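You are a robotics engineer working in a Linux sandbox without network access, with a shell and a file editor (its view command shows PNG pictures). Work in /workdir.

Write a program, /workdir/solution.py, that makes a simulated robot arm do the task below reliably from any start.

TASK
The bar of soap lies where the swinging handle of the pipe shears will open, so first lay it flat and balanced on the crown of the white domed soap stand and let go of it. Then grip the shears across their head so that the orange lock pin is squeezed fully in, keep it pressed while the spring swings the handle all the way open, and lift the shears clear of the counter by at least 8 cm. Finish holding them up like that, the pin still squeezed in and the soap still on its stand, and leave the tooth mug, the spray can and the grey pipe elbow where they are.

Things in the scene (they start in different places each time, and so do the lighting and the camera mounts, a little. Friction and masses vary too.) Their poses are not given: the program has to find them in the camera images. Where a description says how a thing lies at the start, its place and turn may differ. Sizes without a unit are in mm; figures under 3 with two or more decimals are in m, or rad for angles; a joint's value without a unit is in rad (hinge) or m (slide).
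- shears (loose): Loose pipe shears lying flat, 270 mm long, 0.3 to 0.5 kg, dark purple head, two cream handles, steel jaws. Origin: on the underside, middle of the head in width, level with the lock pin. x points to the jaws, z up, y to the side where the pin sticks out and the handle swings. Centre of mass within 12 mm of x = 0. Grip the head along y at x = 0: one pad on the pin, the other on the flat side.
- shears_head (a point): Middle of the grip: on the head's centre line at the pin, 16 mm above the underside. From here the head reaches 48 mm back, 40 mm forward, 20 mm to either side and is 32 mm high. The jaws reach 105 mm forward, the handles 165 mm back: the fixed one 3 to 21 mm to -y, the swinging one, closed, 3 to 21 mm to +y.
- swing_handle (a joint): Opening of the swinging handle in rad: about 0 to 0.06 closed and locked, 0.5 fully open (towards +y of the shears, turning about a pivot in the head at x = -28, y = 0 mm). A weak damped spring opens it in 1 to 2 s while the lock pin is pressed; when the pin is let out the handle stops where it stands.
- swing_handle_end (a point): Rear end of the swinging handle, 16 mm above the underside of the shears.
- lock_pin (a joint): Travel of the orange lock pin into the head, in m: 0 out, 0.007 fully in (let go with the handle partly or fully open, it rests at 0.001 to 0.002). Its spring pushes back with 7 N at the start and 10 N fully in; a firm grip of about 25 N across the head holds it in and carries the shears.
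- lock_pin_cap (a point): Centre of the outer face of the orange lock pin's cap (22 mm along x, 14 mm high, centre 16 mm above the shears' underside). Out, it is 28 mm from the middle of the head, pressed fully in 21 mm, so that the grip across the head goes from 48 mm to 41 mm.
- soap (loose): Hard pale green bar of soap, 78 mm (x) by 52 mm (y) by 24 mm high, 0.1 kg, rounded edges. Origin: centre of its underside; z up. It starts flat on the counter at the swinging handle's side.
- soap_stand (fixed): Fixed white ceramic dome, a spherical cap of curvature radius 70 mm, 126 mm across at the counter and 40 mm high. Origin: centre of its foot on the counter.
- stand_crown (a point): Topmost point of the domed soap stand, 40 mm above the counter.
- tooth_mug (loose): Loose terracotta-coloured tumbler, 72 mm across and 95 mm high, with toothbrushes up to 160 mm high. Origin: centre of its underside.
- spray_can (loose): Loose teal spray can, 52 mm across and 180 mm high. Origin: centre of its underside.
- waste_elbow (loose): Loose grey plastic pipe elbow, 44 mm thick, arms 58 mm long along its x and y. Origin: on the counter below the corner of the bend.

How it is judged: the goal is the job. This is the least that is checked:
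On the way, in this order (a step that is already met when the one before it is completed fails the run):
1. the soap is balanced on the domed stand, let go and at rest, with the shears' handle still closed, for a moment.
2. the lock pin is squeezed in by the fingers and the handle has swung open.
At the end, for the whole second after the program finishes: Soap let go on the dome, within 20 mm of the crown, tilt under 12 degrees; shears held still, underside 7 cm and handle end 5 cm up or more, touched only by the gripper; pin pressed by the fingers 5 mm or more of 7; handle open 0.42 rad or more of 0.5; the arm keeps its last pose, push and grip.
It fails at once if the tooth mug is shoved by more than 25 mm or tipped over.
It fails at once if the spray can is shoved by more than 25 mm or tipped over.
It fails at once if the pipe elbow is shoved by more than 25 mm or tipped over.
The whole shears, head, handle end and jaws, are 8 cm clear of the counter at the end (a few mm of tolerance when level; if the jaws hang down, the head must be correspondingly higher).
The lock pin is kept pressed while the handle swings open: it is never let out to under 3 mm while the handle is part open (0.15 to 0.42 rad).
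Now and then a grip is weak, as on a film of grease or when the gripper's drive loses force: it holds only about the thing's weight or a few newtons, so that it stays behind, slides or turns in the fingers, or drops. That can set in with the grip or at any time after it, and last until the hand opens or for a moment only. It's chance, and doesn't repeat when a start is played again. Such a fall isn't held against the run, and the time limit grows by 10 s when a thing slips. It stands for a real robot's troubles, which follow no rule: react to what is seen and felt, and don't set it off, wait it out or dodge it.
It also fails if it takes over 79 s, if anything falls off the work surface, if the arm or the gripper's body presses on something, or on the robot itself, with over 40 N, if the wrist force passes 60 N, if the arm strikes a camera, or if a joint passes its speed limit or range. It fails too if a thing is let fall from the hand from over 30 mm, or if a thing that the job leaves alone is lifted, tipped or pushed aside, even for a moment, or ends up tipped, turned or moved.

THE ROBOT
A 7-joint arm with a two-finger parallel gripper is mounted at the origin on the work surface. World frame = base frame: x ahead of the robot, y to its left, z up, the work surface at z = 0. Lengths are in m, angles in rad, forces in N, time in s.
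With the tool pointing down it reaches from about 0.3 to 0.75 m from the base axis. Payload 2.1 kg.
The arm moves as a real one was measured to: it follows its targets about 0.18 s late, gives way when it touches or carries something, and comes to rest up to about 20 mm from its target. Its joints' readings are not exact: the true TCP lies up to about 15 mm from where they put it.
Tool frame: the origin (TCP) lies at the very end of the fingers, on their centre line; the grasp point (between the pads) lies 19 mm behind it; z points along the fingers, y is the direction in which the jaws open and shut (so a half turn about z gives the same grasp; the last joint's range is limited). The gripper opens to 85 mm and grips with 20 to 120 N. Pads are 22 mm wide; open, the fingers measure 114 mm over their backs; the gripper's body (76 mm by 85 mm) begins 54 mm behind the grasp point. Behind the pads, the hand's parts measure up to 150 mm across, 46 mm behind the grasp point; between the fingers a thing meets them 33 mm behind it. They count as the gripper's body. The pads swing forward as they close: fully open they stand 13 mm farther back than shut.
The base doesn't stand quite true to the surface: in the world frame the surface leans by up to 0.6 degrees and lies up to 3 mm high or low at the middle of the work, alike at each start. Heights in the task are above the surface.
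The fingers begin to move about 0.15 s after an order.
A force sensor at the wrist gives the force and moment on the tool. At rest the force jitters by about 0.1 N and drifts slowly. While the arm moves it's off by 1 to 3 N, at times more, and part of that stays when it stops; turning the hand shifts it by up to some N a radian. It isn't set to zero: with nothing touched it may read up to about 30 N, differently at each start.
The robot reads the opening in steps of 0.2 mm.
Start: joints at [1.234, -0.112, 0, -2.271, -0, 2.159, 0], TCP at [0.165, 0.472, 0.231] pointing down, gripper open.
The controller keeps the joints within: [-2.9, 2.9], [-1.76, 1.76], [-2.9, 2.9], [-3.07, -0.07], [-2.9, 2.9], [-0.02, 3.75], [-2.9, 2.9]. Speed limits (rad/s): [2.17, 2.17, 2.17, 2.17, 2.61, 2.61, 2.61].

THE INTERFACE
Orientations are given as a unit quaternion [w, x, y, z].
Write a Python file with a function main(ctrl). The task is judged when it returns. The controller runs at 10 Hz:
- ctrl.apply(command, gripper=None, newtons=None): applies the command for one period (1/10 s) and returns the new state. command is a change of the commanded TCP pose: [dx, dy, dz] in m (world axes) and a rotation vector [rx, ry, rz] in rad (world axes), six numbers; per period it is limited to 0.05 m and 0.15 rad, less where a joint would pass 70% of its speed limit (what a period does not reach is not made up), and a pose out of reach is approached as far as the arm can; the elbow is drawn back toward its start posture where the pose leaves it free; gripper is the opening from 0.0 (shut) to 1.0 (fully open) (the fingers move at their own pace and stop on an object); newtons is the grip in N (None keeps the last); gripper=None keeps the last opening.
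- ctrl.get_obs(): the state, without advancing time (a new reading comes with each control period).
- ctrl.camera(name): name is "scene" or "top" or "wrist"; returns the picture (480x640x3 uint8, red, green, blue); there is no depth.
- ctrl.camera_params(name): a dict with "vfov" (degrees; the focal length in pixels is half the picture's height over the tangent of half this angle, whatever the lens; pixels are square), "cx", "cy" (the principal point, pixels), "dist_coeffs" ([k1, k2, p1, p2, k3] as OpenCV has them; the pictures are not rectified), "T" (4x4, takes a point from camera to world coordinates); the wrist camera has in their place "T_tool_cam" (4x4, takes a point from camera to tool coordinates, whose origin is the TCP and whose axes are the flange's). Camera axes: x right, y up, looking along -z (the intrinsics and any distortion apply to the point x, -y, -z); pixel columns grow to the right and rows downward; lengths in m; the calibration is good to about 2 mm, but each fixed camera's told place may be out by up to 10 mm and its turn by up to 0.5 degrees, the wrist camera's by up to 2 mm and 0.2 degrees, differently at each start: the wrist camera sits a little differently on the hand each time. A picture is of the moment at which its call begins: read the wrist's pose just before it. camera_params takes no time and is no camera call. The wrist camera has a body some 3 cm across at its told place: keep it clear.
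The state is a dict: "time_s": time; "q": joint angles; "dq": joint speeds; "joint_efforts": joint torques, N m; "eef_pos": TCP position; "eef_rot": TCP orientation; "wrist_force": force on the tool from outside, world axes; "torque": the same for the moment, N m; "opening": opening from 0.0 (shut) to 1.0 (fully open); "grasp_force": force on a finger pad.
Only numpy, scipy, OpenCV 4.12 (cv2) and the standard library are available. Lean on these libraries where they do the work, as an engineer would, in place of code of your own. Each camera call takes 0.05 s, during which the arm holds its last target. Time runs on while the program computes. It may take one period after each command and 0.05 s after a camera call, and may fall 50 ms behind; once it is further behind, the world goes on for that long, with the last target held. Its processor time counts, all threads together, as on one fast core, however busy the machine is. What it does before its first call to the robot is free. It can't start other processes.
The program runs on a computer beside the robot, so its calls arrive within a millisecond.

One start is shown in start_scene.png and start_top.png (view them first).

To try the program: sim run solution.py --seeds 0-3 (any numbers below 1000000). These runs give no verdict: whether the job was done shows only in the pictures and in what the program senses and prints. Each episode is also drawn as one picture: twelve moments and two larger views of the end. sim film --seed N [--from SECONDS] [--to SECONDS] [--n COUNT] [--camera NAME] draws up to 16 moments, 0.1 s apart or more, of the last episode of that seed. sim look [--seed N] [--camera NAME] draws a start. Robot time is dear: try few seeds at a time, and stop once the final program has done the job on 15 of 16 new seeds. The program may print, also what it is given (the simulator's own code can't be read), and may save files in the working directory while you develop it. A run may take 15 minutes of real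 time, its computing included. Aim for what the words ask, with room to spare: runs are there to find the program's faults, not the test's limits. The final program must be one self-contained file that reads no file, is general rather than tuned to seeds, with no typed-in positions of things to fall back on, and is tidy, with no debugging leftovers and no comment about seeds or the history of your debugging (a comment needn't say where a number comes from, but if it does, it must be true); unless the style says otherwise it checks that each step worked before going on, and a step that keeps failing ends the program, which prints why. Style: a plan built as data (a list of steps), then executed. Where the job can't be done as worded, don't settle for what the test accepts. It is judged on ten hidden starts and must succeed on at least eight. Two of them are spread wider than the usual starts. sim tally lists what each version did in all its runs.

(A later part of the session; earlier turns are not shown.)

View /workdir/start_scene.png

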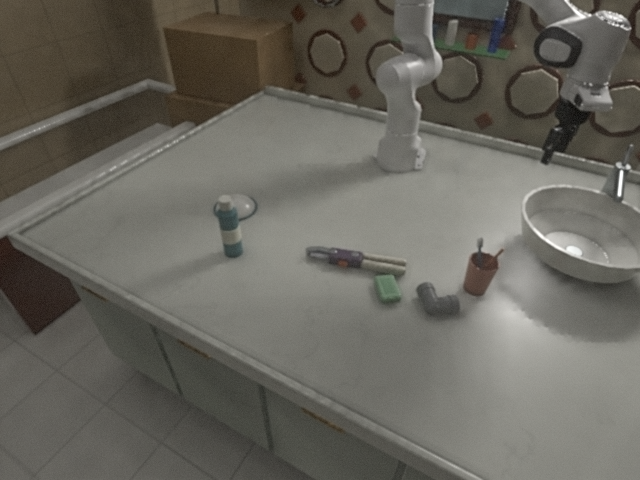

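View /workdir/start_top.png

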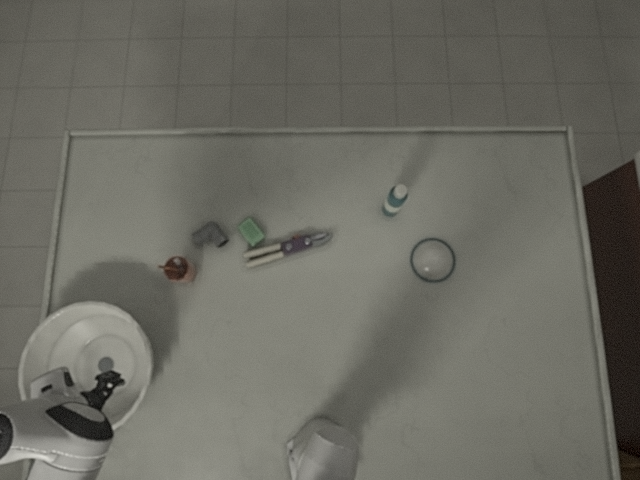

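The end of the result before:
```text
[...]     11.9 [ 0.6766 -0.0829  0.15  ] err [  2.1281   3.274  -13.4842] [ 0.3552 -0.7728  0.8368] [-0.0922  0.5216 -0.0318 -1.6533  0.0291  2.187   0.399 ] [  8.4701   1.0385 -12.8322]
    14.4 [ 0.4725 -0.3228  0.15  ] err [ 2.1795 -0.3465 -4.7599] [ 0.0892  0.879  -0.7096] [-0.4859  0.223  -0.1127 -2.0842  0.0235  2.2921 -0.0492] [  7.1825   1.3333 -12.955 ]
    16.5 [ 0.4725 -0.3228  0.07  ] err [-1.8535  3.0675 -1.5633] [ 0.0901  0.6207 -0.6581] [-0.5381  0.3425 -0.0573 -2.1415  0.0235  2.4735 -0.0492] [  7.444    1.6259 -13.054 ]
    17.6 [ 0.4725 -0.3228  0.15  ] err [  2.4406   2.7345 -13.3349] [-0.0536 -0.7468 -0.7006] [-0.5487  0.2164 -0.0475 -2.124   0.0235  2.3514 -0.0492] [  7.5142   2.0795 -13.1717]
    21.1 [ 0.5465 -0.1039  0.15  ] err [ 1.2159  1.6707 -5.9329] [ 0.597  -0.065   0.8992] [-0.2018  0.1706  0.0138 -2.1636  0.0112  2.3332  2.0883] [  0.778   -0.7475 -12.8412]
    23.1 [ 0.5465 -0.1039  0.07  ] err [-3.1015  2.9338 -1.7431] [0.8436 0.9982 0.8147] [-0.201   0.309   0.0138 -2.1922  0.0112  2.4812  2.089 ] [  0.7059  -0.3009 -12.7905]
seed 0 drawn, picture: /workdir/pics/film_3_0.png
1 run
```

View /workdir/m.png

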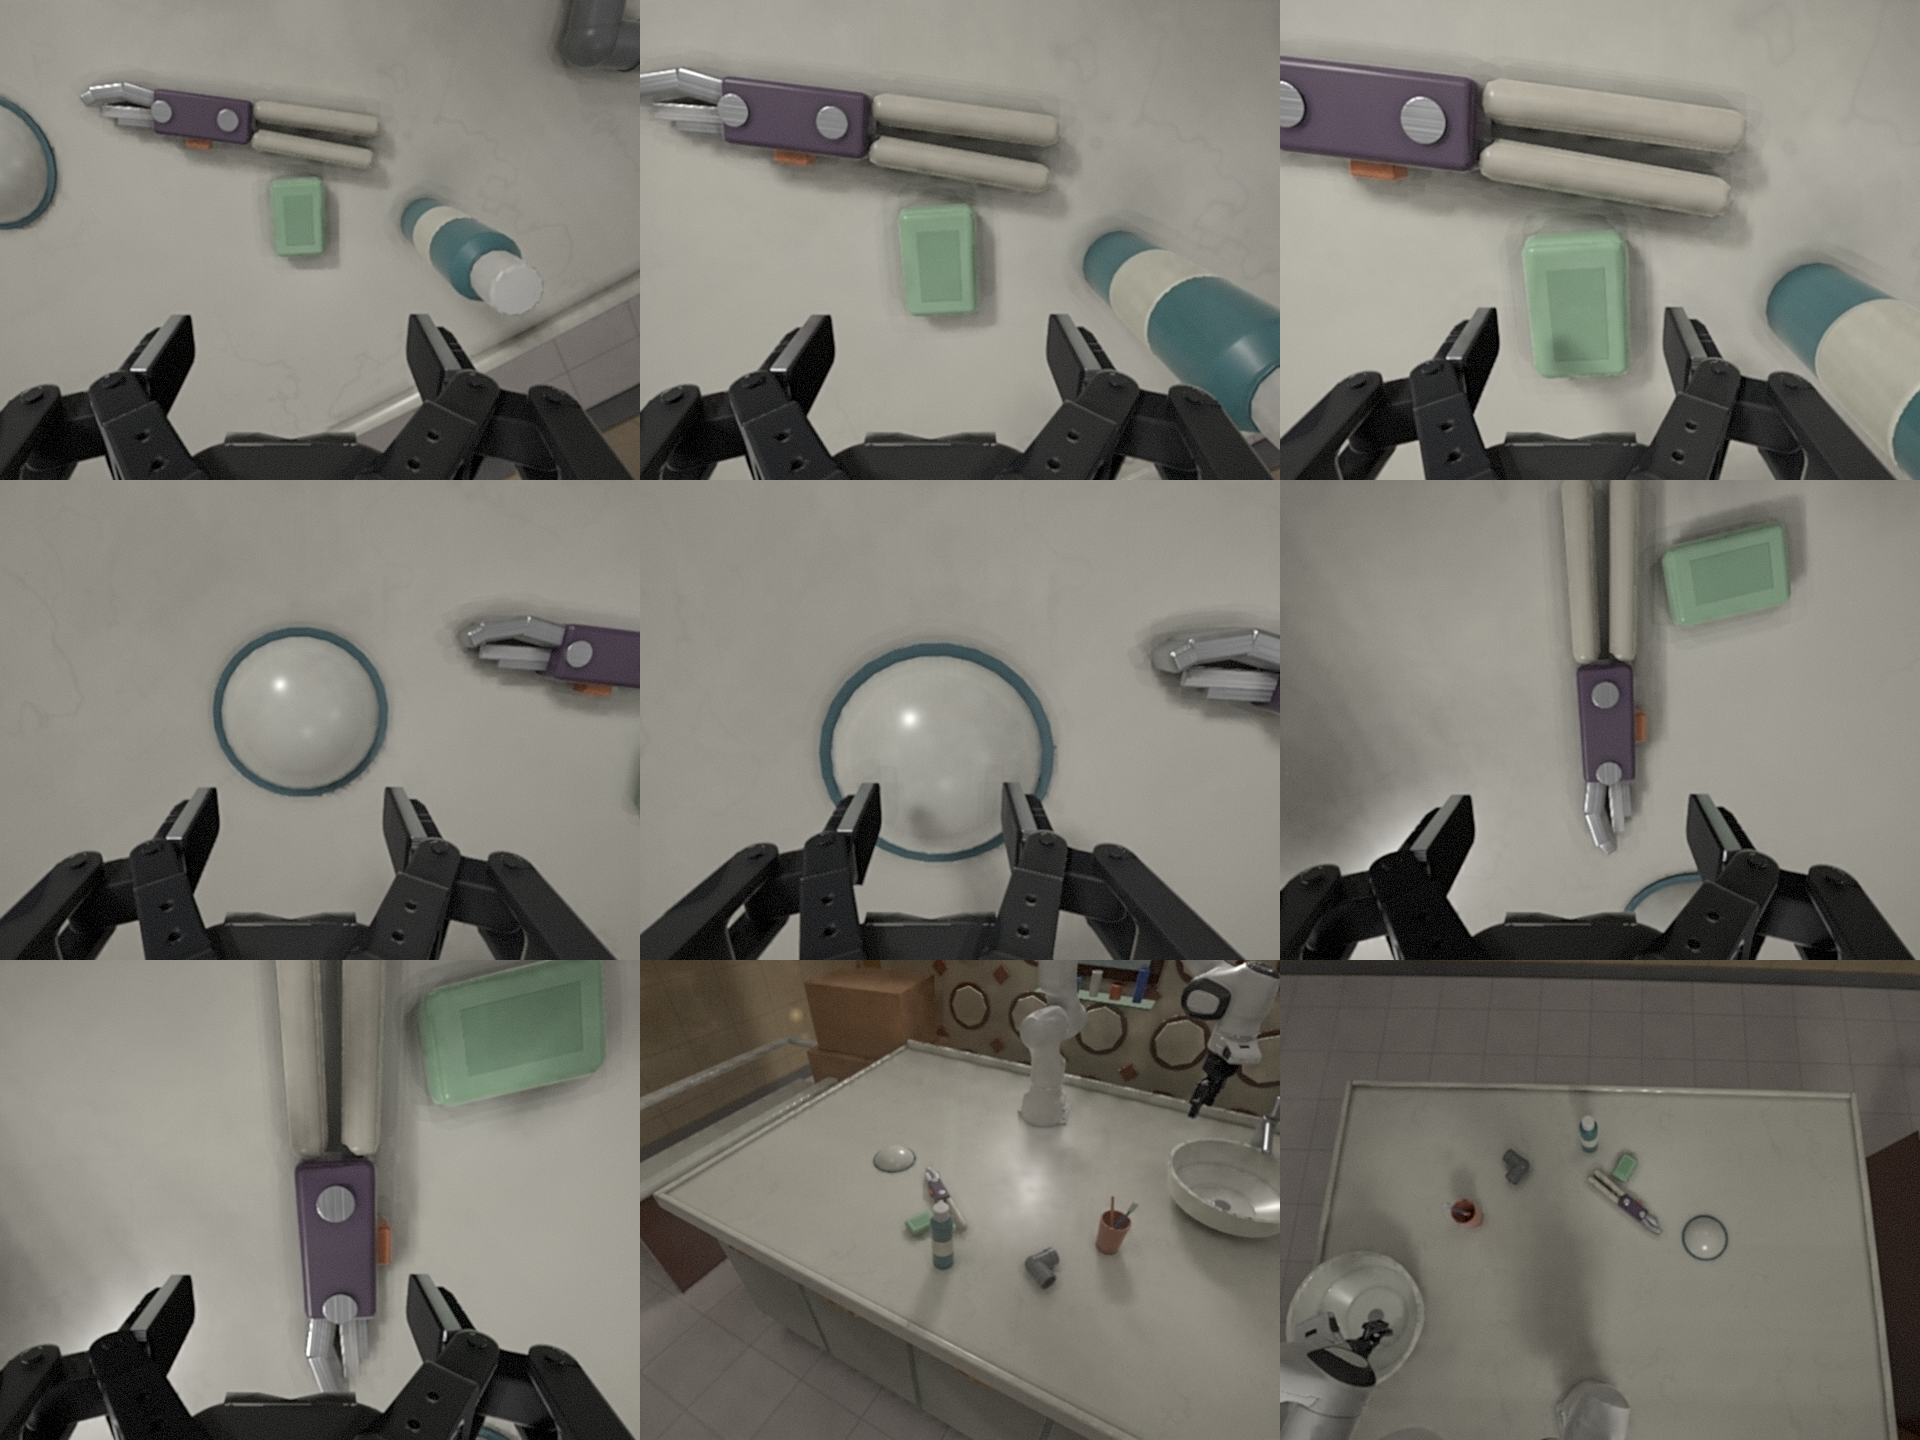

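```bash
cd /workdir; cat > kin.py <<'E'
import numpy as np
from scipy.spatial.transform import Rotation as Rot
DH=[(0,.333,0),(0,0,-np.pi/2),(0,.316,np.pi/2),(.0825,0,np.pi/2),(-.0825,.384,-np.pi/2),(0,0,np.pi/2),(.088,0,np.pi/2)]
def frames(q):
    T=np.eye(4);out=[]
    for (a,d,al),t in zip(DH,q):
        c,s,ca,sa=np.cos(t),np.sin(t),np.cos(al),np.sin(al)
        T=T@np.array([[c,-s,0,a],[s*ca,c*ca,-sa,-d*sa],[s*sa,c*sa,ca,d*ca],[0,0,0,1]]);out.append(T)
    return out
def jac(q,p):
    return np.array([np.r_[np.cross(T[:3,2],p-T[:3,3]),T[:3,2]] for T in frames(q)]).T
E
python3 -c "
from kin import *
import pickle,cv2
np.set_printoptions(precision=1,suppress=True,linewidth=200)
D=pickle.load(open('d/p2.pkl','rb'))
for k in (0,100,200):
  o=D['log'][k][2];T=frames(o['q'])[-1];print(1e3*T[:3,:3].T@(o['eef_pos']-T[:3,3]),(Rot.from_matrix(T[:3,:3]).inv()*Rot.from_quat(o['eef_rot'],scalar_first=True)).as_rotvec(degrees=True))
for p,q,o in D['log'][25:175]:
  e=np.r_[p-o['eef_pos'],(Rot.from_quat(q)*Rot.from_quat(o['eef_rot'],scalar_first=True).inv()).as_rotvec()]
  print('%.1f'%o['time_s'],p*1e3,e[:3]*1e3,1e3*np.linalg.pinv(jac(o['q'],o['eef_pos']))@e,o['dq']*1e3,o['wrist_force'],'%.3f'%o['opening'])
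S={s[0]:s[2][...,::-1] for s in D['shots']}
z=lambda a:cv2.resize(a,None,fx=3,fy=3,interpolation=cv2.INTER_CUBIC)
cv2.imwrite('m.png',np.hstack([z(S['soap6'][180:420,200:400]),z(S['head7'][170:410,260:420]),z(S['dome7'][150:390,170:430])]))
"
```

View /workdir/m.png

```text
[  0.   -0.  280.4] [ 0.  0. -0.]
[ -0.   -0.  280.4] [ 0. -0.  0.]
[ -0.    0.  280.4] [-0. -0.  0.]
2.7 [623.4 -25.3 253. ] [ 51.7 -40.9  -2.9] [-54.9 187.1 -42.5 209.6  85.8 -65.8  38.9] [-490.   800.7  -80.   833.6  388.4  -86.4  125.8] [  8.1   3.7 -14. ] 0.999
2.8 [641.5 -44.9 252. ] [ 46.3 -35.8  -1.5] [-56.7 175.8 -30.4 210.1  82.2 -78.9  41.9] [-491.8  767.8  -13.9  860.1  351.7 -194.2  160.5] [  9.2   2.1 -14.4] 0.999
2.9 [656.3 -60.9 251.2] [ 40.5 -29.6  -0.2] [-55.7 158.7 -19.9 201.6  73.8 -83.6  44.3] [-442.9  706.7    2.3  845.2  296.6 -240.9  180. ] [  8.7   1.2 -12.5] 0.999
3.0 [667.3 -72.9 250.5] [ 33.8 -22.1   0.7] [-51.  136.4 -11.  183.7  63.8 -82.4  44.1] [-387.4  620.9   11.3  781.   227.5 -246.3  185.2] [  7.4  -0.3 -12.4] 0.999
3.1 [674.2 -80.3 250.1] [ 26.2 -13.6   1.8] [-41.8 108.1  -4.  155.1  51.9 -75.4  40.7] [-365.9  506.7   87.6  672.1  142.1 -220.9  185. ] [  8.9   2.2 -12.4] 0.999
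3.2 [676.6 -82.9 250. ] [17.5 -5.   3.1] [-28.1  73.1   0.7 114.6  37.9 -62.9  33.4] [-309.1  370.8  138.9  513.2   55.9 -168.3  162.6] [  7.7   0.5 -13. ] 0.999
3.3 [676.6 -82.9 250. ] [9.9 1.5 4.6] [-15.9  41.9   3.2  76.1  27.2 -50.3  25.5] [-228.2  219.3  161.8  315.7   -2.1  -97.8  118.4] [  8.1   0.7 -13.3] 0.999
3.4 [676.6 -82.9 250. ] [5.6 3.  5.6] [ -9.6  24.8   2.6  54.4  19.2 -43.   21. ] [-156.2   88.5  165.3  146.4   -0.1  -42.6   77.3] [  7.5   1.  -12.9] 0.999
3.5 [676.6 -82.9 250. ] [3.5 1.3 5.8] [ -7.2  18.3   0.5  44.8  12.2 -39.2  18.5] [-121.1    9.7  160.5   55.3    0.4  -18.6   56.3] [  7.8   1.9 -13.3] 0.999
3.6 [676.6 -82.9 250. ] [ 2.3 -1.1  5.3] [ -5.9  16.3  -1.9  40.3   5.7 -36.9  17.5] [-116.1    0.9  149.3   39.9   -1.   -11.2   39.6] [  7.    1.8 -13.4] 0.999
3.7 [676.6 -82.9 250. ] [ 1.3 -2.7  5.2] [ -4.   14.5  -3.9  36.9  -0.5 -35.6  17.9] [-121.8    0.2  146.4   24.8   -3.1    0.6   27.2] [  7.4   1.6 -12.9] 0.999
3.8 [676.6 -82.9 250. ] [ 0.7 -3.2  5.4] [ -2.3  12.6  -5.   34.7  -4.4 -34.9  18.9] [-123.6    0.4  145.9   17.3  -45.3    0.2   31.2] [  7.5   1.5 -13. ] 0.999
3.9 [676.6 -82.9 250. ] [ 0.5 -3.1  5.8] [ -1.1  10.8  -5.3  32.9  -5.7 -34.1  19.4] [-121.2   -0.4  141.8   14.5  -59.     0.1   34.8] [  7.5   1.2 -13.3] 0.999
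4.0 [676.6 -82.9 250. ] [ 0.3 -2.8  6.3] [ -0.3   9.   -5.3  31.3  -6.2 -33.5  19.6] [-113.5    0.5  136.6   14.9  -60.1    0.6   35.7] [  7.    1.8 -13.1] 0.999
4.1 [676.6 -82.9 250. ] [ 0.  -2.8  6.6] [  0.1   7.5  -5.4  29.8  -6.5 -32.8  19.6] [-106.8    1.   130.    14.6  -59.     1.3   35. ] [  7.3   1.5 -12.9] 0.999
4.2 [676.6 -82.9 250. ] [-0.2 -2.8  6.9] [  0.4   6.   -5.5  28.3  -6.6 -32.3  19.5] [-101.9   -0.   124.6   13.2  -57.1    0.3   34.8] [  7.4   1.7 -12.8] 0.999
4.3 [676.6 -82.9 247.6] [-0.5 -2.8  4.9] [  0.9   5.7  -5.4  22.4  -6.4 -26.3  19. ] [-70.7  -1.   83.9   7.1 -32.8   0.8  19.9] [  7.4   1.4 -13. ] 0.999
4.5 [676.6 -82.9 241.1] [-0.4 -2.8 -1.2] [  1.3   8.7  -4.8  11.2  -5.2 -11.2  18. ] [-82.6  -1.1 102.2  -0.4 -44.    0.8  26.2] [  7.5   1.8 -13.3] 0.999
4.5 [676.6 -82.9 231.2] [ -0.2  -3.1 -10.2] [ 1.6 13.4 -4.  -5.4 -3.6 11.5 16.5] [-93.4   8.6 115.3  -0.8 -41.4   1.4  27.4] [  7.6   1.9 -12.7] 0.999
4.7 [676.6 -82.9 218.9] [  0.4  -3.4 -19.6] [  2.4  17.4  -3.3 -24.7  -2.3  39.4  14.9] [-92.9  42.8 112.5 -33.2 -29.6  15.8  20. ] [  7.8   1.7 -12.5] 0.999
4.8 [676.6 -82.9 204.9] [  1.   -3.4 -26.1] [  3.1  20.5  -2.8 -37.9  -1.4  60.3  13.8] [ -88.3   78.7  112.  -122.8  -21.2  188.2   10.2] [  7.2   0.8 -11.7] 0.999
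4.8 [676.6 -82.9 190. ] [  0.7  -3.2 -28.8] [  3.3  22.6  -2.4 -42.2  -0.5  67.6  13.3] [ -83.5  119.6  110.  -173.8  -14.9  290.     3.9] [  7.6   0.8 -13. ] 0.999
5.0 [676.6 -82.9 175.1] [  0.4  -2.9 -28.3] [  3.2  23.1  -2.3 -40.4   0.2  67.3  13. ] [ -79.   148.3  108.3 -186.   -11.1  325.7    2.4] [  7.9   1.7 -12.9] 0.999
5.0 [676.6 -82.9 161.1] [  0.3  -2.8 -25.9] [  2.9  22.4  -2.3 -35.6   0.8  62.9  12.9] [ -75.4  159.8  104.9 -173.    -8.6  326.1    2.7] [  7.4   1.2 -13.4] 0.999
5.2 [676.6 -82.9 148.8] [  0.3  -2.8 -22.4] [  2.6  20.7  -2.6 -29.3   0.9  56.   13. ] [ -72.5  156.6  100.7 -149.5   -9.6  300.7    3.7] [  5.9   1.1 -14.4] 0.999
5.2 [676.6 -82.9 138.9] [  0.6  -2.8 -17.9] [  2.5  17.6  -3.1 -22.5   0.5  47.   13.4] [ -70.6  143.6   94.7 -119.7  -12.5  260.8    5.1] [  7.3   0.  -13.1] 0.999
5.3 [676.6 -82.9 132.4] [  0.8  -2.8 -12.3] [  2.6  12.5  -3.9 -15.9  -0.5  36.   14.1] [-67.4 120.5  87.6 -89.9 -17.7 209.5   8.2] [  7.6   1.7 -12.6] 0.999
5.5 [676.6 -82.9 130. ] [ 1.1 -2.8 -5.4] [ 3.   4.8 -4.9 -9.7 -1.9 22.9 15.1] [-63.2  89.7  79.2 -55.5 -24.5 143.6  13.3] [  7.1   1.5 -13.3] 0.999
5.5 [676.6 -82.9 130. ] [ 1.2 -2.7  0.4] [ 3.5 -2.4 -5.8 -5.8 -3.2 12.6 16. ] [-58.4  46.7  71.7 -23.1 -32.1  69.2  18.8] [  7.5   1.7 -12.9] 0.999
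5.7 [676.6 -82.9 130. ] [ 1.3 -2.8  2.5] [ 3.6 -5.3 -6.2 -4.8 -3.7  9.2 16.3] [-53.9   3.   64.8   0.1 -37.1  10.   22.5] [  7.1   1.7 -13.3] 0.999
5.8 [676.6 -82.9 130. ] [ 1.1 -2.8  2.7] [ 3.7 -5.8 -6.2 -4.9 -3.9  8.4 16.4] [-49.8  -3.2  58.4   0.2 -36.5   4.5  21. ] [  7.5   1.5 -13.3] 0.999
5.8 [676.6 -82.9 130. ] [ 1.1 -2.7  2.9] [ 3.8 -6.2 -6.2 -4.9 -4.   7.9 16.4] [-48.7  -1.   56.5   0.4 -34.6   5.9  21.7] [  7.4   1.6 -13. ] 0.999
6.0 [676.6 -82.9 130. ] [ 1.  -2.7  3.1] [ 3.8 -6.6 -6.3 -5.  -4.1  7.5 16.5] [-46.7   1.4  54.6   0.3 -33.9   5.4  19.7] [  7.7   1.5 -12.9] 0.999
6.0 [676.6 -82.9 130. ] [ 1.  -2.7  3.3] [ 3.8 -6.9 -6.3 -5.1 -4.1  7.3 16.5] [-44.1   0.3  52.1  -0.5 -32.4   4.6  19.7] [  7.4   1.5 -12.9] 0.999
6.2 [676.6 -82.9 130. ] [ 1.  -2.7  3.4] [ 3.8 -7.2 -6.3 -5.2 -4.1  7.1 16.5] [-42.7   0.1  50.4   0.5 -31.3   4.1  18.2] [  7.6   1.6 -13.1] 0.999
6.2 [676.6 -82.9 130. ] [ 1.  -2.7  3.6] [ 3.8 -7.6 -6.3 -5.2 -4.1  7.  16.6] [-39.4   0.   48.4   0.7 -29.    4.5  18.3] [  7.4   1.6 -13. ] 0.999
6.3 [676.6 -82.9 130. ] [ 1.  -2.7  3.8] [ 3.8 -7.9 -6.3 -5.2 -4.2  6.8 16.6] [-39.    0.7  46.5  -0.4 -28.6   3.5  17.1] [  7.5   1.7 -12.8] 0.999
6.5 [676.6 -82.9 130. ] [ 0.9 -2.7  3.9] [ 3.8 -8.1 -6.3 -5.3 -4.3  6.6 16.6] [-36.9  -0.3  43.6   0.3 -25.9   1.8  15.8] [  7.4   1.7 -13.1] 0.999
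6.6 [676.6 -82.9 128. ] [ 0.9 -2.7  2.1] [ 3.8 -5.9 -6.2 -6.6 -4.  10.2 16.4] [-25.8  -0.3  28.5  -0.2 -15.6   2.3   9.7] [  7.5   1.5 -12.9] 0.999
6.7 [676.6 -82.9 122.7] [ 0.8 -2.7 -3.1] [ 3.5  0.9 -5.7 -9.9 -3.2 20.  15.9] [-31.   -0.   37.9  -0.1 -20.2  10.   13.1] [  7.6   1.7 -12.9] 0.934
6.8 [676.6 -82.9 114.9] [  0.7  -2.8 -10.4] [  3.1  10.9  -5.1 -13.3  -2.4  32.4  15.2] [-35.    3.7  41.8 -34.6 -18.7  54.7  11.6] [  7.3   1.6 -12.5] 0.802
6.9 [676.6 -82.9 105.4] [  0.9  -2.9 -16.8] [  2.8  21.3  -4.5 -13.7  -1.6  41.8  14.6] [-34.5  44.1  42.7 -60.8 -13.4 118.7   6.6] [  7.    1.4 -11.3] 0.800
7.0 [676.6 -82.9  95. ] [  1.3  -2.9 -20.5] [  2.5  28.6  -4.2 -11.9  -1.   46.4  14.3] [-33.1 101.3  42.4 -67.2  -9.6 170.2   3.5] [  7.4   1.8 -12.3] 0.800
7.1 [676.6 -82.9  84.6] [  1.6  -2.8 -21.1] [ 2.4 31.4 -4.  -8.9 -0.5 46.2 14.1] [-31.9 148.3  41.2 -56.6  -9.  200.3   4.2] [  7.6   2.  -12.1] 0.800
7.2 [676.6 -82.9  75.1] [  1.8  -2.8 -19.2] [ 2.3 30.1 -4.1 -5.8 -0.2 42.4 14. ] [-30.7 171.6  38.9 -40.2  -8.3 203.2   3.2] [  7.1   1.7 -12.9] 0.800
7.3 [676.6 -82.9  67.3] [  2.   -2.7 -15.6] [ 2.2 25.7 -4.3 -3.3 -0.  36.3 14. ] [-27.8 170.3  37.6 -22.9 -10.1 184.7   5.7] [  7.4   1.4 -13.5] 0.800
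7.4 [676.6 -82.9  62. ] [  2.   -2.7 -10.8] [ 2.3 18.6 -4.6 -1.8 -0.1 28.3 14.1] [-26.7 147.2  33.1  -7.  -10.8 148.8   6.3] [  7.3   1.7 -12.6] 0.800
7.5 [676.6 -82.9  60. ] [ 2.  -2.6 -4.8] [ 2.6  8.9 -5.1 -1.2 -0.6 18.7 14.3] [-25.2 110.1  30.2  -1.2 -13.1 105.5   8.8] [  7.5   1.6 -13.1] 0.800
7.6 [676.6 -82.9  60. ] [ 2.1 -2.6  0.2] [ 2.8  0.5 -5.6 -1.1 -1.  10.8 14.6] [-21.7  56.3  25.7   0.3 -15.6  52.9   9.7] [  7.5   1.6 -13.7] 0.800
7.7 [676.6 -82.9  60. ] [ 2.2 -2.6  2.2] [ 3.  -2.8 -5.8 -1.2 -1.2  7.9 14.7] [-20.8   7.7  24.2  -0.1 -16.5   7.6  11. ] [  7.4   1.6 -13.4] 0.800
7.8 [676.6 -82.9  60. ] [ 2.  -2.6  2.3] [ 3.  -2.9 -5.9 -1.2 -1.4  7.3 14.7] [-17.2   0.5  21.3   0.3 -16.4   5.1   9.2] [  7.7   1.9 -13.2] 0.800
7.9 [676.6 -82.9  60. ] [ 2.  -2.6  2.3] [ 3.  -3.  -5.9 -1.2 -1.4  7.  14.7] [-18.   -1.   20.4   2.1 -16.8   0.9   9.3] [  7.4   1.8 -13.1] 0.800
8.0 [676.6 -82.9  60. ] [ 2.  -2.6  2.3] [ 3.  -3.1 -5.9 -1.2 -1.4  6.9 14.7] [-17.6  -0.3  19.3  -0.2 -16.9   1.8   9.6] [  7.6   1.8 -12.9] 0.800
8.1 [676.6 -82.9  60. ] [ 2.  -2.6  2.3] [ 3.  -3.2 -5.9 -1.2 -1.4  6.9 14.7] [-17.2  -0.3  20.1   0.1 -16.2   1.2  10.1] [  7.8   2.  -12.8] 0.800
8.2 [676.6 -82.9  60. ] [ 2.  -2.6  2.4] [ 3.  -3.2 -5.9 -1.2 -1.5  6.9 14.7] [-16.   -0.2  18.6   0.  -14.9   0.3   8.1] [  7.7   1.6 -13. ] 0.800
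8.3 [676.6 -82.9  60. ] [ 2.  -2.7  2.4] [ 3.  -3.3 -5.9 -1.3 -1.5  6.8 14.7] [-15.7   0.8  18.1  -0.6 -14.8   0.4   9. ] [  7.8   1.7 -13.1] 0.800
8.4 [676.6 -82.9  60. ] [ 2.  -2.6  2.5] [ 3.  -3.4 -5.9 -1.3 -1.5  6.8 14.7] [-14.4  -0.1  16.3  -0.4 -13.7   0.2   7.4] [  7.6   1.5 -13. ] 0.800
8.5 [676.6 -82.9  60. ] [ 2.  -2.6  2.5] [ 3.1 -3.4 -5.9 -1.3 -1.5  6.8 14.8] [-14.   -0.7  16.   -1.2 -12.    1.4   7.9] [  7.8   1.8 -12.9] 0.800
8.7 [676.6 -82.9  61.5] [ 2.  -2.7  4. ] [ 3.2 -6.  -6.1 -1.2 -1.7  4.2 14.9] [-10.   -0.8  11.   -0.3  -7.9   0.4   3.7] [  7.6   1.4 -13.1] 0.800
8.8 [676.6 -82.9  63. ] [ 2.  -2.7  5.5] [ 3.2 -8.5 -6.2 -1.2 -1.9  1.7 15. ] [-10.4   0.1  12.1   0.6  -9.9   0.1   4.7] [  7.5   1.6 -13.1] 0.800
8.8 [676.6 -82.9  63. ] [ 2.  -2.7  5.5] [ 3.2 -8.5 -6.2 -1.2 -1.8  1.7 15. ] [-10.3  -0.7  12.3   0.  -11.3   0.8   7.3] [  7.6   1.7 -13. ] 0.800
8.9 [676.6 -82.9  63. ] [ 2.  -2.7  5.6] [ 3.1 -8.6 -6.1 -1.2 -1.7  1.7 14.9] [-10.6  -0.   13.1  -0.2 -10.6  -0.    7. ] [  7.3   1.7 -12.8] 0.800
9.1 [676.6 -82.9  63. ] [ 2.  -2.6  5.6] [ 3.1 -8.6 -6.1 -1.2 -1.7  1.8 14.9] [-12.    0.5  12.1  -0.3  -9.8  -0.6   5.4] [  7.5   1.4 -13. ] 0.800
9.2 [676.6 -82.9  63. ] [ 2.  -2.7  5.6] [ 3.1 -8.6 -6.1 -1.2 -1.7  1.8 14.9] [-10.7  -0.9  12.3   0.9  -9.4   0.1   5.6] [  7.5   1.5 -12.9] 0.800
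9.2 [676.6 -82.9  63. ] [ 2.  -2.7  5.6] [ 3.1 -8.7 -6.1 -1.2 -1.7  1.8 14.9] [-10.   -0.1  11.2   0.3  -9.5  -0.    5.1] [  7.4   1.6 -12.8] 0.800
9.3 [676.6 -82.9  63. ] [ 2.1 -2.7  5.7] [ 3.1 -8.7 -6.1 -1.2 -1.7  1.9 14.9] [-9.5 -0.  11.6 -0.8 -9.1  0.   4.8] [  7.6   1.5 -12.9] 0.800
9.4 [678.1 -82.9  63. ] [ 3.6 -2.6  5.7] [ 3.2 -4.6 -6.   6.2 -1.7 -1.3 15.3] [-8.9  0.3 11.5 -0.5 -7.5 -0.4  5. ] [  7.5   1.6 -13. ] 0.800
9.6 [679.6 -82.9  63. ] [ 5.1 -2.7  5.7] [ 3.2 -0.4 -5.9 13.5 -1.8 -4.4 15.6] [-7.2  0.1 10.4  0.  -7.8 -0.4  6.4] [  7.5   1.6 -12.9] 0.800
9.7 [679.6 -82.9  63. ] [ 5.1 -2.9  5.7] [ 3.  -0.4 -6.  13.5 -1.8 -4.4 15.4] [-5.3  0.1 10.2  1.1 -7.2 -0.8  6.5] [  7.5   1.2 -12.7] 0.800
9.8 [679.6 -82.9  63. ] [ 5.1 -3.1  5.7] [ 2.8 -0.4 -6.1 13.5 -1.8 -4.4 15.3] [-6.4  0.1  9.1  1.4 -7.7 -0.2  6.2] [  7.3   1.2 -12.9] 0.800
9.8 [679.6 -82.9  63. ] [ 5.  -3.2  5.7] [ 2.7 -0.5 -6.1 13.5 -1.7 -4.4 15.1] [-6.2 -1.3  9.3 -0.4 -7.1 -0.   4.7] [  7.6   1.5 -12.7] 0.800
9.9 [679.6 -82.9  63. ] [ 5.  -3.2  5.7] [ 2.7 -0.5 -6.1 13.4 -1.7 -4.4 15.1] [-7.7 -0.3  8.7  0.3 -6.9  0.4  3.3] [  7.5   1.4 -12.7] 0.800
10.1 [679.6 -82.9  63. ] [ 5.  -3.2  5.7] [ 2.8 -0.5 -6.1 13.4 -1.8 -4.4 15.2] [-7.2 -0.1  9.2 -0.8 -7.   0.2  3.4] [  7.4   1.3 -13. ] 0.800
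10.2 [679.6 -82.9  63. ] [ 5.  -3.1  5.7] [ 2.8 -0.5 -6.1 13.4 -1.8 -4.3 15.2] [-7.6 -0.4  7.9  0.4 -5.6  0.1  3.8] [  7.5   1.4 -12.9] 0.800
10.2 [679.6 -81.4  63. ] [ 5.  -1.6  5.7] [ 4.7 -1.  -5.8 12.5 -2.  -3.9 17.6] [-6.2  0.4  7.6  0.5 -6.3  0.5  4.7] [  7.2   1.3 -12.6] 0.800
10.3 [679.6 -79.9  63. ] [ 5.  -0.5  5.7] [ 6.2 -1.6 -5.6 11.6 -2.3 -3.5 19.2] [ 0.2 -0.6 12.6 -0.6 -7.   0.2 16.4] [  7.4   1.  -12.9] 0.800
10.4 [679.6 -79.9  63. ] [ 4.9 -1.6  5.8] [ 5.1 -1.6 -6.  11.6 -2.5 -3.5 17.7] [ 0.3 -0.7 19.5 -1.1 -9.8  0.  22.6] [  7.4   1.8 -13.2] 0.800
10.6 [679.6 -79.9  63. ] [ 4.7 -2.7  5.8] [ 4.  -1.6 -6.5 11.5 -2.6 -3.5 16.5] [ 0.5 -0.3 13.4 -2.  -7.6  0.1 13.3] [  7.6   1.7 -12.9] 0.800
10.7 [679.6 -79.9  63. ] [ 4.7 -3.1  5.8] [ 3.5 -1.6 -6.6 11.6 -2.6 -3.5 15.9] [ 0.4  1.   3.   0.5 -3.6  0.2  5.1] [  7.6   1.6 -12.8] 0.800
10.8 [679.6 -79.9  63. ] [ 4.7 -3.2  5.8] [ 3.3 -1.7 -6.5 11.6 -2.4 -3.5 15.7] [ 0.4  0.8  1.2  0.4 -3.4  1.5  2.3] [  7.1   1.6 -12.9] 0.800
10.8 [679.6 -79.9  63. ] [ 4.7 -3.1  5.8] [ 3.2 -1.7 -6.4 11.6 -2.2 -3.5 15.6] [-0.2 -0.3  0.4  0.1 -1.8 -0.7  1.2] [  7.4   1.5 -13. ] 0.800
10.9 [679.6 -79.9  63. ] [ 4.7 -3.1  5.8] [ 3.1 -1.6 -6.3 11.6 -2.  -3.5 15.4] [-0.6  0.4  0.8 -0.1 -2.8 -0.3  2.7] [  7.4   1.5 -12.9] 0.800
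11.1 [679.5 -80.   65.4] [ 4.6 -3.2  8.2] [ 2.9 -5.9 -6.3 11.3 -2.  -7.5 15.2] [-1.6  0.3  2.6  0.3 -3.3  1.   2.5] [  7.5   1.6 -12.9] 0.800
11.2 [679.3 -80.2  72. ] [ 4.1 -3.4 14.6] [  2.8 -17.3  -6.7  10.1  -2.4 -18.3  15.1] [-3.1 -5.7  3.5  9.5 -4.4 -0.   1.8] [  7.2   1.6 -13.5] 0.800
11.2 [678.9 -80.6  81.8] [ 2.7 -3.5 22.3] [  2.7 -31.7  -7.2   8.5  -2.9 -34.4  15.1] [ -5.3 -46.4   2.6   6.9  -4.1   1.8  -0.2] [  7.3   1.6 -13.5] 0.800
11.3 [678.5 -81.   93.6] [ 0.2 -3.4 28.9] [  2.7 -44.   -7.6   8.3  -3.6 -54.2  15.3] [  -6.3 -105.9    3.     3.5   -5.2  -12.    -0.2] [  7.    1.5 -13.4] 0.800
11.4 [678.1 -81.4 106.5] [-2.  -3.4 32.8] [  2.7 -50.9  -8.    9.5  -4.4 -68.7  15.5] [  -8.3 -165.6    1.    13.8   -5.6 -144.6    1.2] [  7.5   1.1 -14.4] 0.800
11.6 [677.7 -81.9 119.4] [-2.8 -3.5 33.5] [  2.7 -51.1  -8.1  11.6  -5.1 -72.8  15.6] [  -9.8 -208.     1.5   26.8   -4.9 -224.3    0.7] [  7.4   1.6 -13.5] 0.800
11.7 [677.2 -82.3 131.2] [-3.1 -3.5 31.3] [  2.7 -45.7  -8.   14.4  -5.8 -71.   15.7] [  -9.6 -221.6    1.4   33.9   -5.3 -248.6    0. ] [  7.9   1.4 -12.1] 0.800
11.8 [676.9 -82.6 141. ] [-3.  -3.5 26.9] [  2.8 -36.6  -7.8  17.3  -6.3 -65.3  15.9] [  -9.4 -208.3    1.4   35.8   -5.5 -235.2    0.8] [  7.7   0.4 -12.4] 0.800
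11.8 [676.7 -82.8 147.6] [-2.6 -3.5 20.9] [  2.9 -25.4  -7.4  19.1  -6.7 -56.5  15.9] [  -8.7 -173.5    1.3   32.9   -4.5 -197.3   -0. ] [  7.    0.9 -11.9] 0.800
11.9 [676.6 -82.9 150. ] [-2.1 -3.3 13.5] [  3.1 -13.   -7.   19.   -6.8 -44.6  16.1] [  -7.6 -123.6    2.3   22.6   -3.7 -138.2    0. ] [  8.5   1.  -12.8] 0.800
12.1 [674. -86. 150.] [-4.2 -6.2  7.4] [ -0.6  -9.9  -7.8   7.3  -6.1 -30.4  10.9] [ -6.7 -68.4   3.3  -0.3  -3.1 -61.6   1. ] [  7.4   1.8 -12.8] 0.800
12.2 [666.7 -94.6 150. ] [-11.2 -13.7   5. ] [-10.5 -25.  -10.3 -23.4  -4.3 -15.3  -4. ] [-27.1 -13.6  -0.6   0.6  -8.1 -12.3   0.4] [  7.9   2.  -12.7] 0.800
12.2 [ 655.4 -107.9  150. ] [-21.8 -23.    5. ] [-23.8 -53.5 -12.9 -69.7  -1.7   2.7 -26.6] [-89.  -13.2  -0.3 -36.3 -15.2  -0.8   1.2] [  8.1   3.2 -12.6] 0.800
12.3 [ 640.8 -125.   150. ] [-31.5 -31.4   6.3] [ -37.4  -83.6  -14.2 -116.1    0.3   24.5  -55.1] [-172.8 -105.4    0.6 -191.6  -24.4   -0.7  -24.8] [  8.9   3.1 -13.4] 0.800
12.4 [ 623.7 -145.1  150. ] [-38.1 -37.7   7.5] [ -47.4 -105.8  -16.2 -150.2    0.7   46.5  -77.2] [-257.1 -216.1  -12.2 -343.4    1.2   34.2 -216.3] [  6.6   2.6 -12.3] 0.800
12.6 [ 604.8 -167.4  150. ] [-43.2 -40.8   7.5] [ -53.5 -117.   -18.7 -167.7    1.4   58.4  -89.7] [-308.6 -303.7  -53.9 -463.8    0.9  132.3 -332.7] [  7.7   3.1 -12.3] 0.800
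12.7 [ 584.8 -190.9  150. ] [-46.5 -41.    6.9] [ -56.7 -118.6  -20.5 -170.3    3.1   61.1  -97.4] [-338.5 -350.7  -90.6 -526.7    0.7  167.  -411.9] [  7.9   2.  -12.5] 0.800
12.8 [ 564.4 -214.9  150. ] [-47.5 -39.6   6.1] [ -58.1 -113.1  -22.  -161.7    5.2   58.9 -102.2] [-356.2 -360.5 -113.9 -538.6   -0.1  169.5 -460.2] [  6.2   0.8 -12.1] 0.800
12.8 [ 544.4 -238.4  150. ] [-46.3 -37.5   5.4] [ -57.9 -103.   -23.  -145.8    7.3   54.  -104.6] [-362.6 -342.  -128.4 -510.1   -0.1  159.3 -487.1] [  6.6   1.3 -12.7] 0.800
12.9 [ 525.4 -260.6  150. ] [-43.4 -34.7   5. ] [ -56.2  -90.2  -23.5 -125.6    9.    47.5 -104.2] [-360.3 -306.5 -136.2 -454.7   -0.5  140.4 -495.5] [  7.2   0.3 -12.1] 0.800
13.1 [ 508.3 -280.7  150. ] [-39.  -31.1   4.7] [ -52.7  -76.2  -22.8 -103.7   10.6   40.4 -100.5] [-349.3 -258.6 -134.8 -382.3   -0.5  114.8 -484.7] [  7.3   0.4 -12.7] 0.800
13.2 [ 493.8 -297.9  150. ] [-33.3 -26.4   4.6] [-47.  -62.2 -20.5 -82.3  11.9  33.6 -93. ] [-327.7 -207.4 -124.2 -303.5   -1.2   90.6 -452.1] [  8.    0.4 -13.2] 0.800
13.2 [ 482.5 -311.2  150. ] [-26.4 -20.6   4.4] [-39.1 -49.4 -16.5 -63.   12.8  27.4 -81.3] [-293.8 -156.5 -103.6 -227.1    0.1   67.9 -397.8] [  7.1   1.2 -13. ] 0.800
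13.3 [ 475.1 -319.8  150. ] [-18.6 -13.5   4.3] [-29.  -38.4 -10.9 -46.6  13.1  22.1 -65.6] [-244.8 -110.8  -74.  -159.     0.4   46.4 -318.3] [  7.8   0.6 -12.6] 0.800
13.4 [ 472.5 -322.8  150. ] [-9.9 -5.1  4.3] [-16.7 -29.7  -3.7 -33.7  12.6  17.9 -45.6] [-182.5  -70.6  -35.2 -101.    -0.6   30.  -216.7] [  6.5   1.4 -11.9] 0.800
13.6 [ 472.5 -322.8  150. ] [-3.1  1.3  4.2] [ -6.8 -24.1   2.1 -25.3  11.5  15.1 -29.4] [-99.  -37.8  -0.2 -54.8  -0.   16.9 -99. ] [  6.6   1.1 -13.1] 0.800
13.7 [ 472.5 -322.8  150. ] [-0.7  3.2  4.2] [ -3.6 -21.6   4.  -21.4  11.1  13.7 -24.1] [ -7.9 -15.3   0.1 -22.8   0.4  10.1 -11. ] [  6.9   0.9 -13.2] 0.800
13.8 [ 472.5 -322.8  150. ] [-0.7  2.6  4.3] [ -4.  -20.8   3.6 -20.1  11.   13.1 -23.9] [ 0.1 -3.  14.7 -6.6 -0.2  3.5 -0.2] [  7.3   1.4 -13. ] 0.800
13.8 [ 472.5 -322.8  150. ] [-1.2  1.8  4.4] [ -4.7 -20.8   2.8 -19.8  10.8  12.8 -23.8] [ 0.6  0.2 16.2 -2.5  0.   1.1 -0.9] [  7.3   1.5 -12.9] 0.800
13.9 [ 472.5 -322.8  150. ] [-1.6  1.1  4.5] [ -5.4 -20.8   2.1 -19.7  10.6  12.6 -23.7] [-3.4  0.2 17.2 -0.8 -0.8  0.2 -0.3] [  6.8   1.6 -12.8] 0.800
14.1 [ 472.5 -322.8  150. ] [-2.   0.6  4.5] [ -5.8 -20.9   1.5 -19.7  10.1  12.6 -23.3] [-24.5   0.2  31.5  -0.7  -0.4   0.4  -0.6] [  7.1   1.8 -12.9] 0.800
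14.2 [ 472.5 -322.8  150. ] [-2.2  0.4  4.6] [ -5.7 -21.    1.2 -19.7   9.2  12.5 -22.7] [-37.4   0.4  37.2   0.3  -0.2   0.2  -0.2] [  7.2   1.9 -12.9] 0.800
14.2 [ 472.5 -322.8  150. ] [-2.2  0.3  4.6] [ -5.3 -21.    1.1 -19.7   8.2  12.4 -22. ] [-40.1  -0.1  37.8  -0.1   0.5   0.9  -0.1] [  7.2   1.5 -12.8] 0.800
14.3 [ 472.5 -322.8  150. ] [-2.2  0.4  4.7] [ -4.9 -21.1   1.1 -19.7   7.3  12.3 -21.4] [-38.5   0.6  37.4  -0.1   0.5   1.1  -0.2] [  7.3   1.4 -12.8] 0.800
14.4 [ 472.5 -322.8  150. ] [-2.2  0.3  4.8] [ -4.7 -21.2   1.  -19.7   6.3  12.2 -20.7] [-35.1  -0.1  37.1   0.7  -0.4   1.   -0.1] [  7.2   1.3 -13. ] 0.800
14.6 [ 472.5 -322.8  147.8] [-2.3  0.2  2.6] [ -4.5 -17.8   0.9 -21.3   5.6  17.2 -20.2] [-24.3  -0.3  24.3  -1.5   0.    4.8   0.2] [  7.4   1.7 -12.8] 0.800
14.7 [ 472.5 -322.8  141.7] [-2.4  0.1 -3.2] [ -4.8  -8.5   1.2 -24.7   6.4  29.2 -20.7] [-28.4   0.1  31.  -22.9   0.3  35.7   0.3] [  7.5   1.2 -12.8] 0.732
14.8 [ 472.5 -322.8  132.7] [ -2.   -0.3 -10.5] [ -5.2   5.4   1.6 -26.    7.7  42.7 -21.5] [-32.1  -0.7  34.8 -79.8   0.7 102.8  -0.1] [  7.5   1.2 -12.4] 0.603
14.9 [ 472.5 -322.8  121.8] [ -0.9  -1.2 -17.8] [ -5.8  22.7   2.2 -22.3   9.4  53.5 -22.6] [ -33.9   15.3   37.1 -127.3    0.1  167.9   -0.4] [  7.    1.1 -12.7] 0.600
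15.0 [ 472.5 -322.8  110. ] [  0.4  -2.  -23.1] [ -6.5  37.8   2.9 -16.2  11.3  60.2 -23.9] [ -34.3   87.8   37.  -121.8    0.   227.6   -0.4] [  7.    1.1 -12.8] 0.600
15.1 [ 472.5 -322.8   98.2] [  1.3  -2.6 -25.2] [ -7.4  46.2   3.8 -10.3  13.1  61.4 -25.1] [-33.1 166.2  37.8 -97.1   0.3 268.2  -0.3] [  7.1   2.3 -11.9] 0.600
15.2 [ 472.5 -322.8   87.3] [  1.8  -2.7 -24. ] [ -8.4  47.2   4.8  -5.3  14.6  57.5 -26. ] [-32.8 219.2  37.3 -66.5   0.1 277.    0.2] [  7.4   1.1 -12.9] 0.600
15.3 [ 472.5 -322.8   78.3] [  2.1  -2.7 -20.2] [ -9.4  41.9   5.7  -1.6  15.5  49.5 -26.6] [-31.3 232.9  35.9 -39.6  -0.7 257.7   1. ] [  7.    1.4 -13.4] 0.600
15.4 [ 472.5 -322.8   72.2] [  2.3  -2.6 -14.6] [-10.1  31.8   6.3   0.7  15.5  38.5 -26.6] [-30.5 212.   34.1 -15.6  -0.3 213.4   0.5] [  7.4   1.3 -12.8] 0.600
15.5 [ 472.5 -322.8   70. ] [ 2.3 -2.4 -7.4] [-10.3  17.8   6.4   1.6  14.6  24.9 -26.1] [-26.9 161.4  28.3   0.3   0.3 149.4  -0.4] [  7.7   1.  -13. ] 0.600
15.6 [ 472.5 -322.8   70. ] [ 2.4 -2.4 -1.3] [-10.2   5.3   6.2   1.9  13.3  13.4 -25.3] [-24.9  88.4  25.4  -0.4  -0.1  77.8   0.2] [  7.8   0.9 -13.2] 0.600
15.7 [ 472.5 -322.8   70. ] [ 2.5 -2.5  1.3] [ -9.9   0.1   5.9   1.9  12.2   9.  -24.6] [-22.1  17.2  22.8  -0.9  -0.6  16.3   1.1] [  7.5   1.6 -13.3] 0.600
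15.8 [ 472.5 -322.8   70. ] [ 2.3 -2.5  1.5] [ -9.5  -0.2   5.5   1.9  11.3   8.2 -23.9] [-19.7   1.9  20.3  -0.5  -0.    5.7   0.4] [  7.5   1.6 -13.2] 0.600
15.9 [ 472.5 -322.8   70. ] [ 2.2 -2.6  1.5] [ -9.2  -0.2   5.2   1.9  10.4   8.  -23.4] [-19.3  -1.3  19.2   0.2  -0.3   0.3   1.1] [  7.5   1.6 -13. ] 0.600
16.0 [ 472.5 -322.8   70. ] [ 2.1 -2.7  1.5] [ -8.9  -0.3   4.9   1.9   9.6   7.8 -22.8] [-18.3   1.   18.2  -0.1  -0.    1.7   0.4] [  7.6   1.6 -12.8] 0.600
16.1 [ 472.5 -322.8   70. ] [ 2.1 -2.8  1.5] [ -8.5  -0.3   4.5   1.9   8.8   7.7 -22.2] [-17.3  -0.9  17.2   0.5  -0.5   1.2   0.6] [  7.8   1.7 -12.7] 0.600
16.2 [ 472.5 -322.8   70. ] [ 2.  -2.8  1.5] [ -8.2  -0.3   4.2   1.9   8.    7.7 -21.7] [-17.1  -1.3  16.2  -0.3   0.1   1.7   0.1] [  7.4   1.5 -13.1] 0.600
16.3 [ 472.5 -322.8   70. ] [ 2.  -2.9  1.5] [ -7.9  -0.3   3.9   1.9   7.2   7.7 -21.2] [-16.6   0.3  16.2  -0.7  -0.2   0.1  -0.2] [  7.5   1.4 -13. ] 0.600
16.4 [ 472.5 -322.8   70. ] [ 1.9 -3.   1.5] [ -7.6  -0.4   3.6   1.9   6.5   7.7 -20.7] [-15.5  -1.   16.4  -1.2  -0.3   0.5  -0.4] [  7.1   1.4 -12.9] 0.600
16.5 [ 472.5 -322.8   70. ] [ 1.9 -3.1  1.6] [ -7.3  -0.4   3.3   1.9   5.8   7.7 -20.2] [-15.2   0.4  15.5   0.4   0.6  -0.6  -0.9] [  7.4   1.6 -13.1] 0.600
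16.6 [ 472.5 -322.8   72.2] [ 1.8 -3.2  3.8] [ -6.8  -4.9   2.8   2.2   4.5   2.9 -19.3] [-10.3   0.    9.7   0.1  -0.4   0.8   0.3] [  7.3   1.6 -12.8] 0.600
16.8 [ 472.5 -322.8   78.3] [ 1.8 -3.2  9.9] [ -6.2 -17.    2.    3.    3.  -10.  -18.3] [-9.9 -0.2 10.2 -0.6 -0.9 -0.1  0.5] [  7.1   1.8 -12.8] 0.668
16.9 [ 472.5 -322.8   87.3] [ 1.6 -3.2 18.4] [ -5.5 -33.9   1.    4.2   1.  -28.9 -17. ] [ -9.3 -25.9  10.2  -1.3  -1.1  -0.3   0.8] [  7.3   1.6 -13.2] 0.836
16.9 [ 472.5 -322.8   98.2] [ 0.2 -2.5 26. ] [ -4.7 -49.4  -0.1   6.3  -1.1 -52.1 -15.6] [ -8.3 -91.5   8.6   0.   -0.4   0.6   0. ] [  7.3   1.  -13.7] 0.986
17.1 [ 472.5 -322.8  110. ] [-1.5 -1.6 30.8] [ -3.9 -58.4  -1.1   9.8  -3.3 -72.5 -14.1] [  -8.2 -173.2    7.     2.8   -0.3 -129.     1. ] [  7.9   0.9 -13.1] 0.999
17.1 [ 472.5 -322.8  121.8] [-2.  -1.7 32.2] [ -3.2 -59.1  -2.   13.8  -5.5 -79.7 -12.5] [  -8.2 -227.9    6.7   26.5    0.7 -240.9    0.6] [  7.    1.9 -12.7] 0.999
17.2 [ 472.5 -322.8  132.7] [-2.3 -1.9 30.3] [ -2.6 -53.1  -2.6  17.1  -7.3 -78.  -11.2] [  -9.6 -245.9    7.3   43.     0.6 -277.     0.6] [  7.    1.3 -12.7] 0.999
17.4 [ 472.5 -322.8  141.7] [-2.5 -2.2 26.1] [ -2.1 -42.8  -2.9  19.4  -8.8 -71.2 -10.1] [ -10.2 -232.9    8.4   46.     0.3 -264.1   -0.2] [  7.4   1.3 -13.2] 0.999
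17.4 [ 472.5 -322.8  147.8] [-2.5 -2.4 20.3] [ -1.9 -30.2  -2.9  20.3  -9.8 -60.8  -9.4] [ -10.1 -193.8    9.    41.3   -0.3 -221.     0.6] [  7.    1.3 -13. ] 0.999
17.6 [ 472.5 -322.8  150. ] [-2.4 -2.7 13.3] [ -1.8 -16.4  -2.8  19.5 -10.2 -47.2  -9.1] [ -10.8 -136.6    9.5   28.7   -0.5 -154.5   -0.5] [  7.5   2.1 -13.2] 0.999
17.6 [ 472.9 -321.8  150. ] [-2.  -1.9  7.5] [  0.2  -6.1  -2.8  17.1 -10.5 -35.6   1. ] [ -9.5 -74.8  10.4   6.8  -0.2 -71.5   0.1] [  7.4   1.7 -12.8] 0.999
17.8 [ 473.9 -318.8  150. ] [-0.9  0.7  5.4] [  5.7  -3.9  -3.2  13.9 -11.  -30.5  30.3] [ -0.4 -13.1   5.4   0.4  -0.1 -14.9  -0.3] [  7.2   1.6 -12.6] 0.999
17.9 [ 475.5 -314.1  150. ] [0.5 4.8 5.3] [ 14.   -7.3  -3.9   8.7 -11.8 -27.9  75. ] [ -0.7   0.4  19.7   0.2  -0.1  -5.9 105.7] [  7.3   1.8 -13.1] 0.999
```

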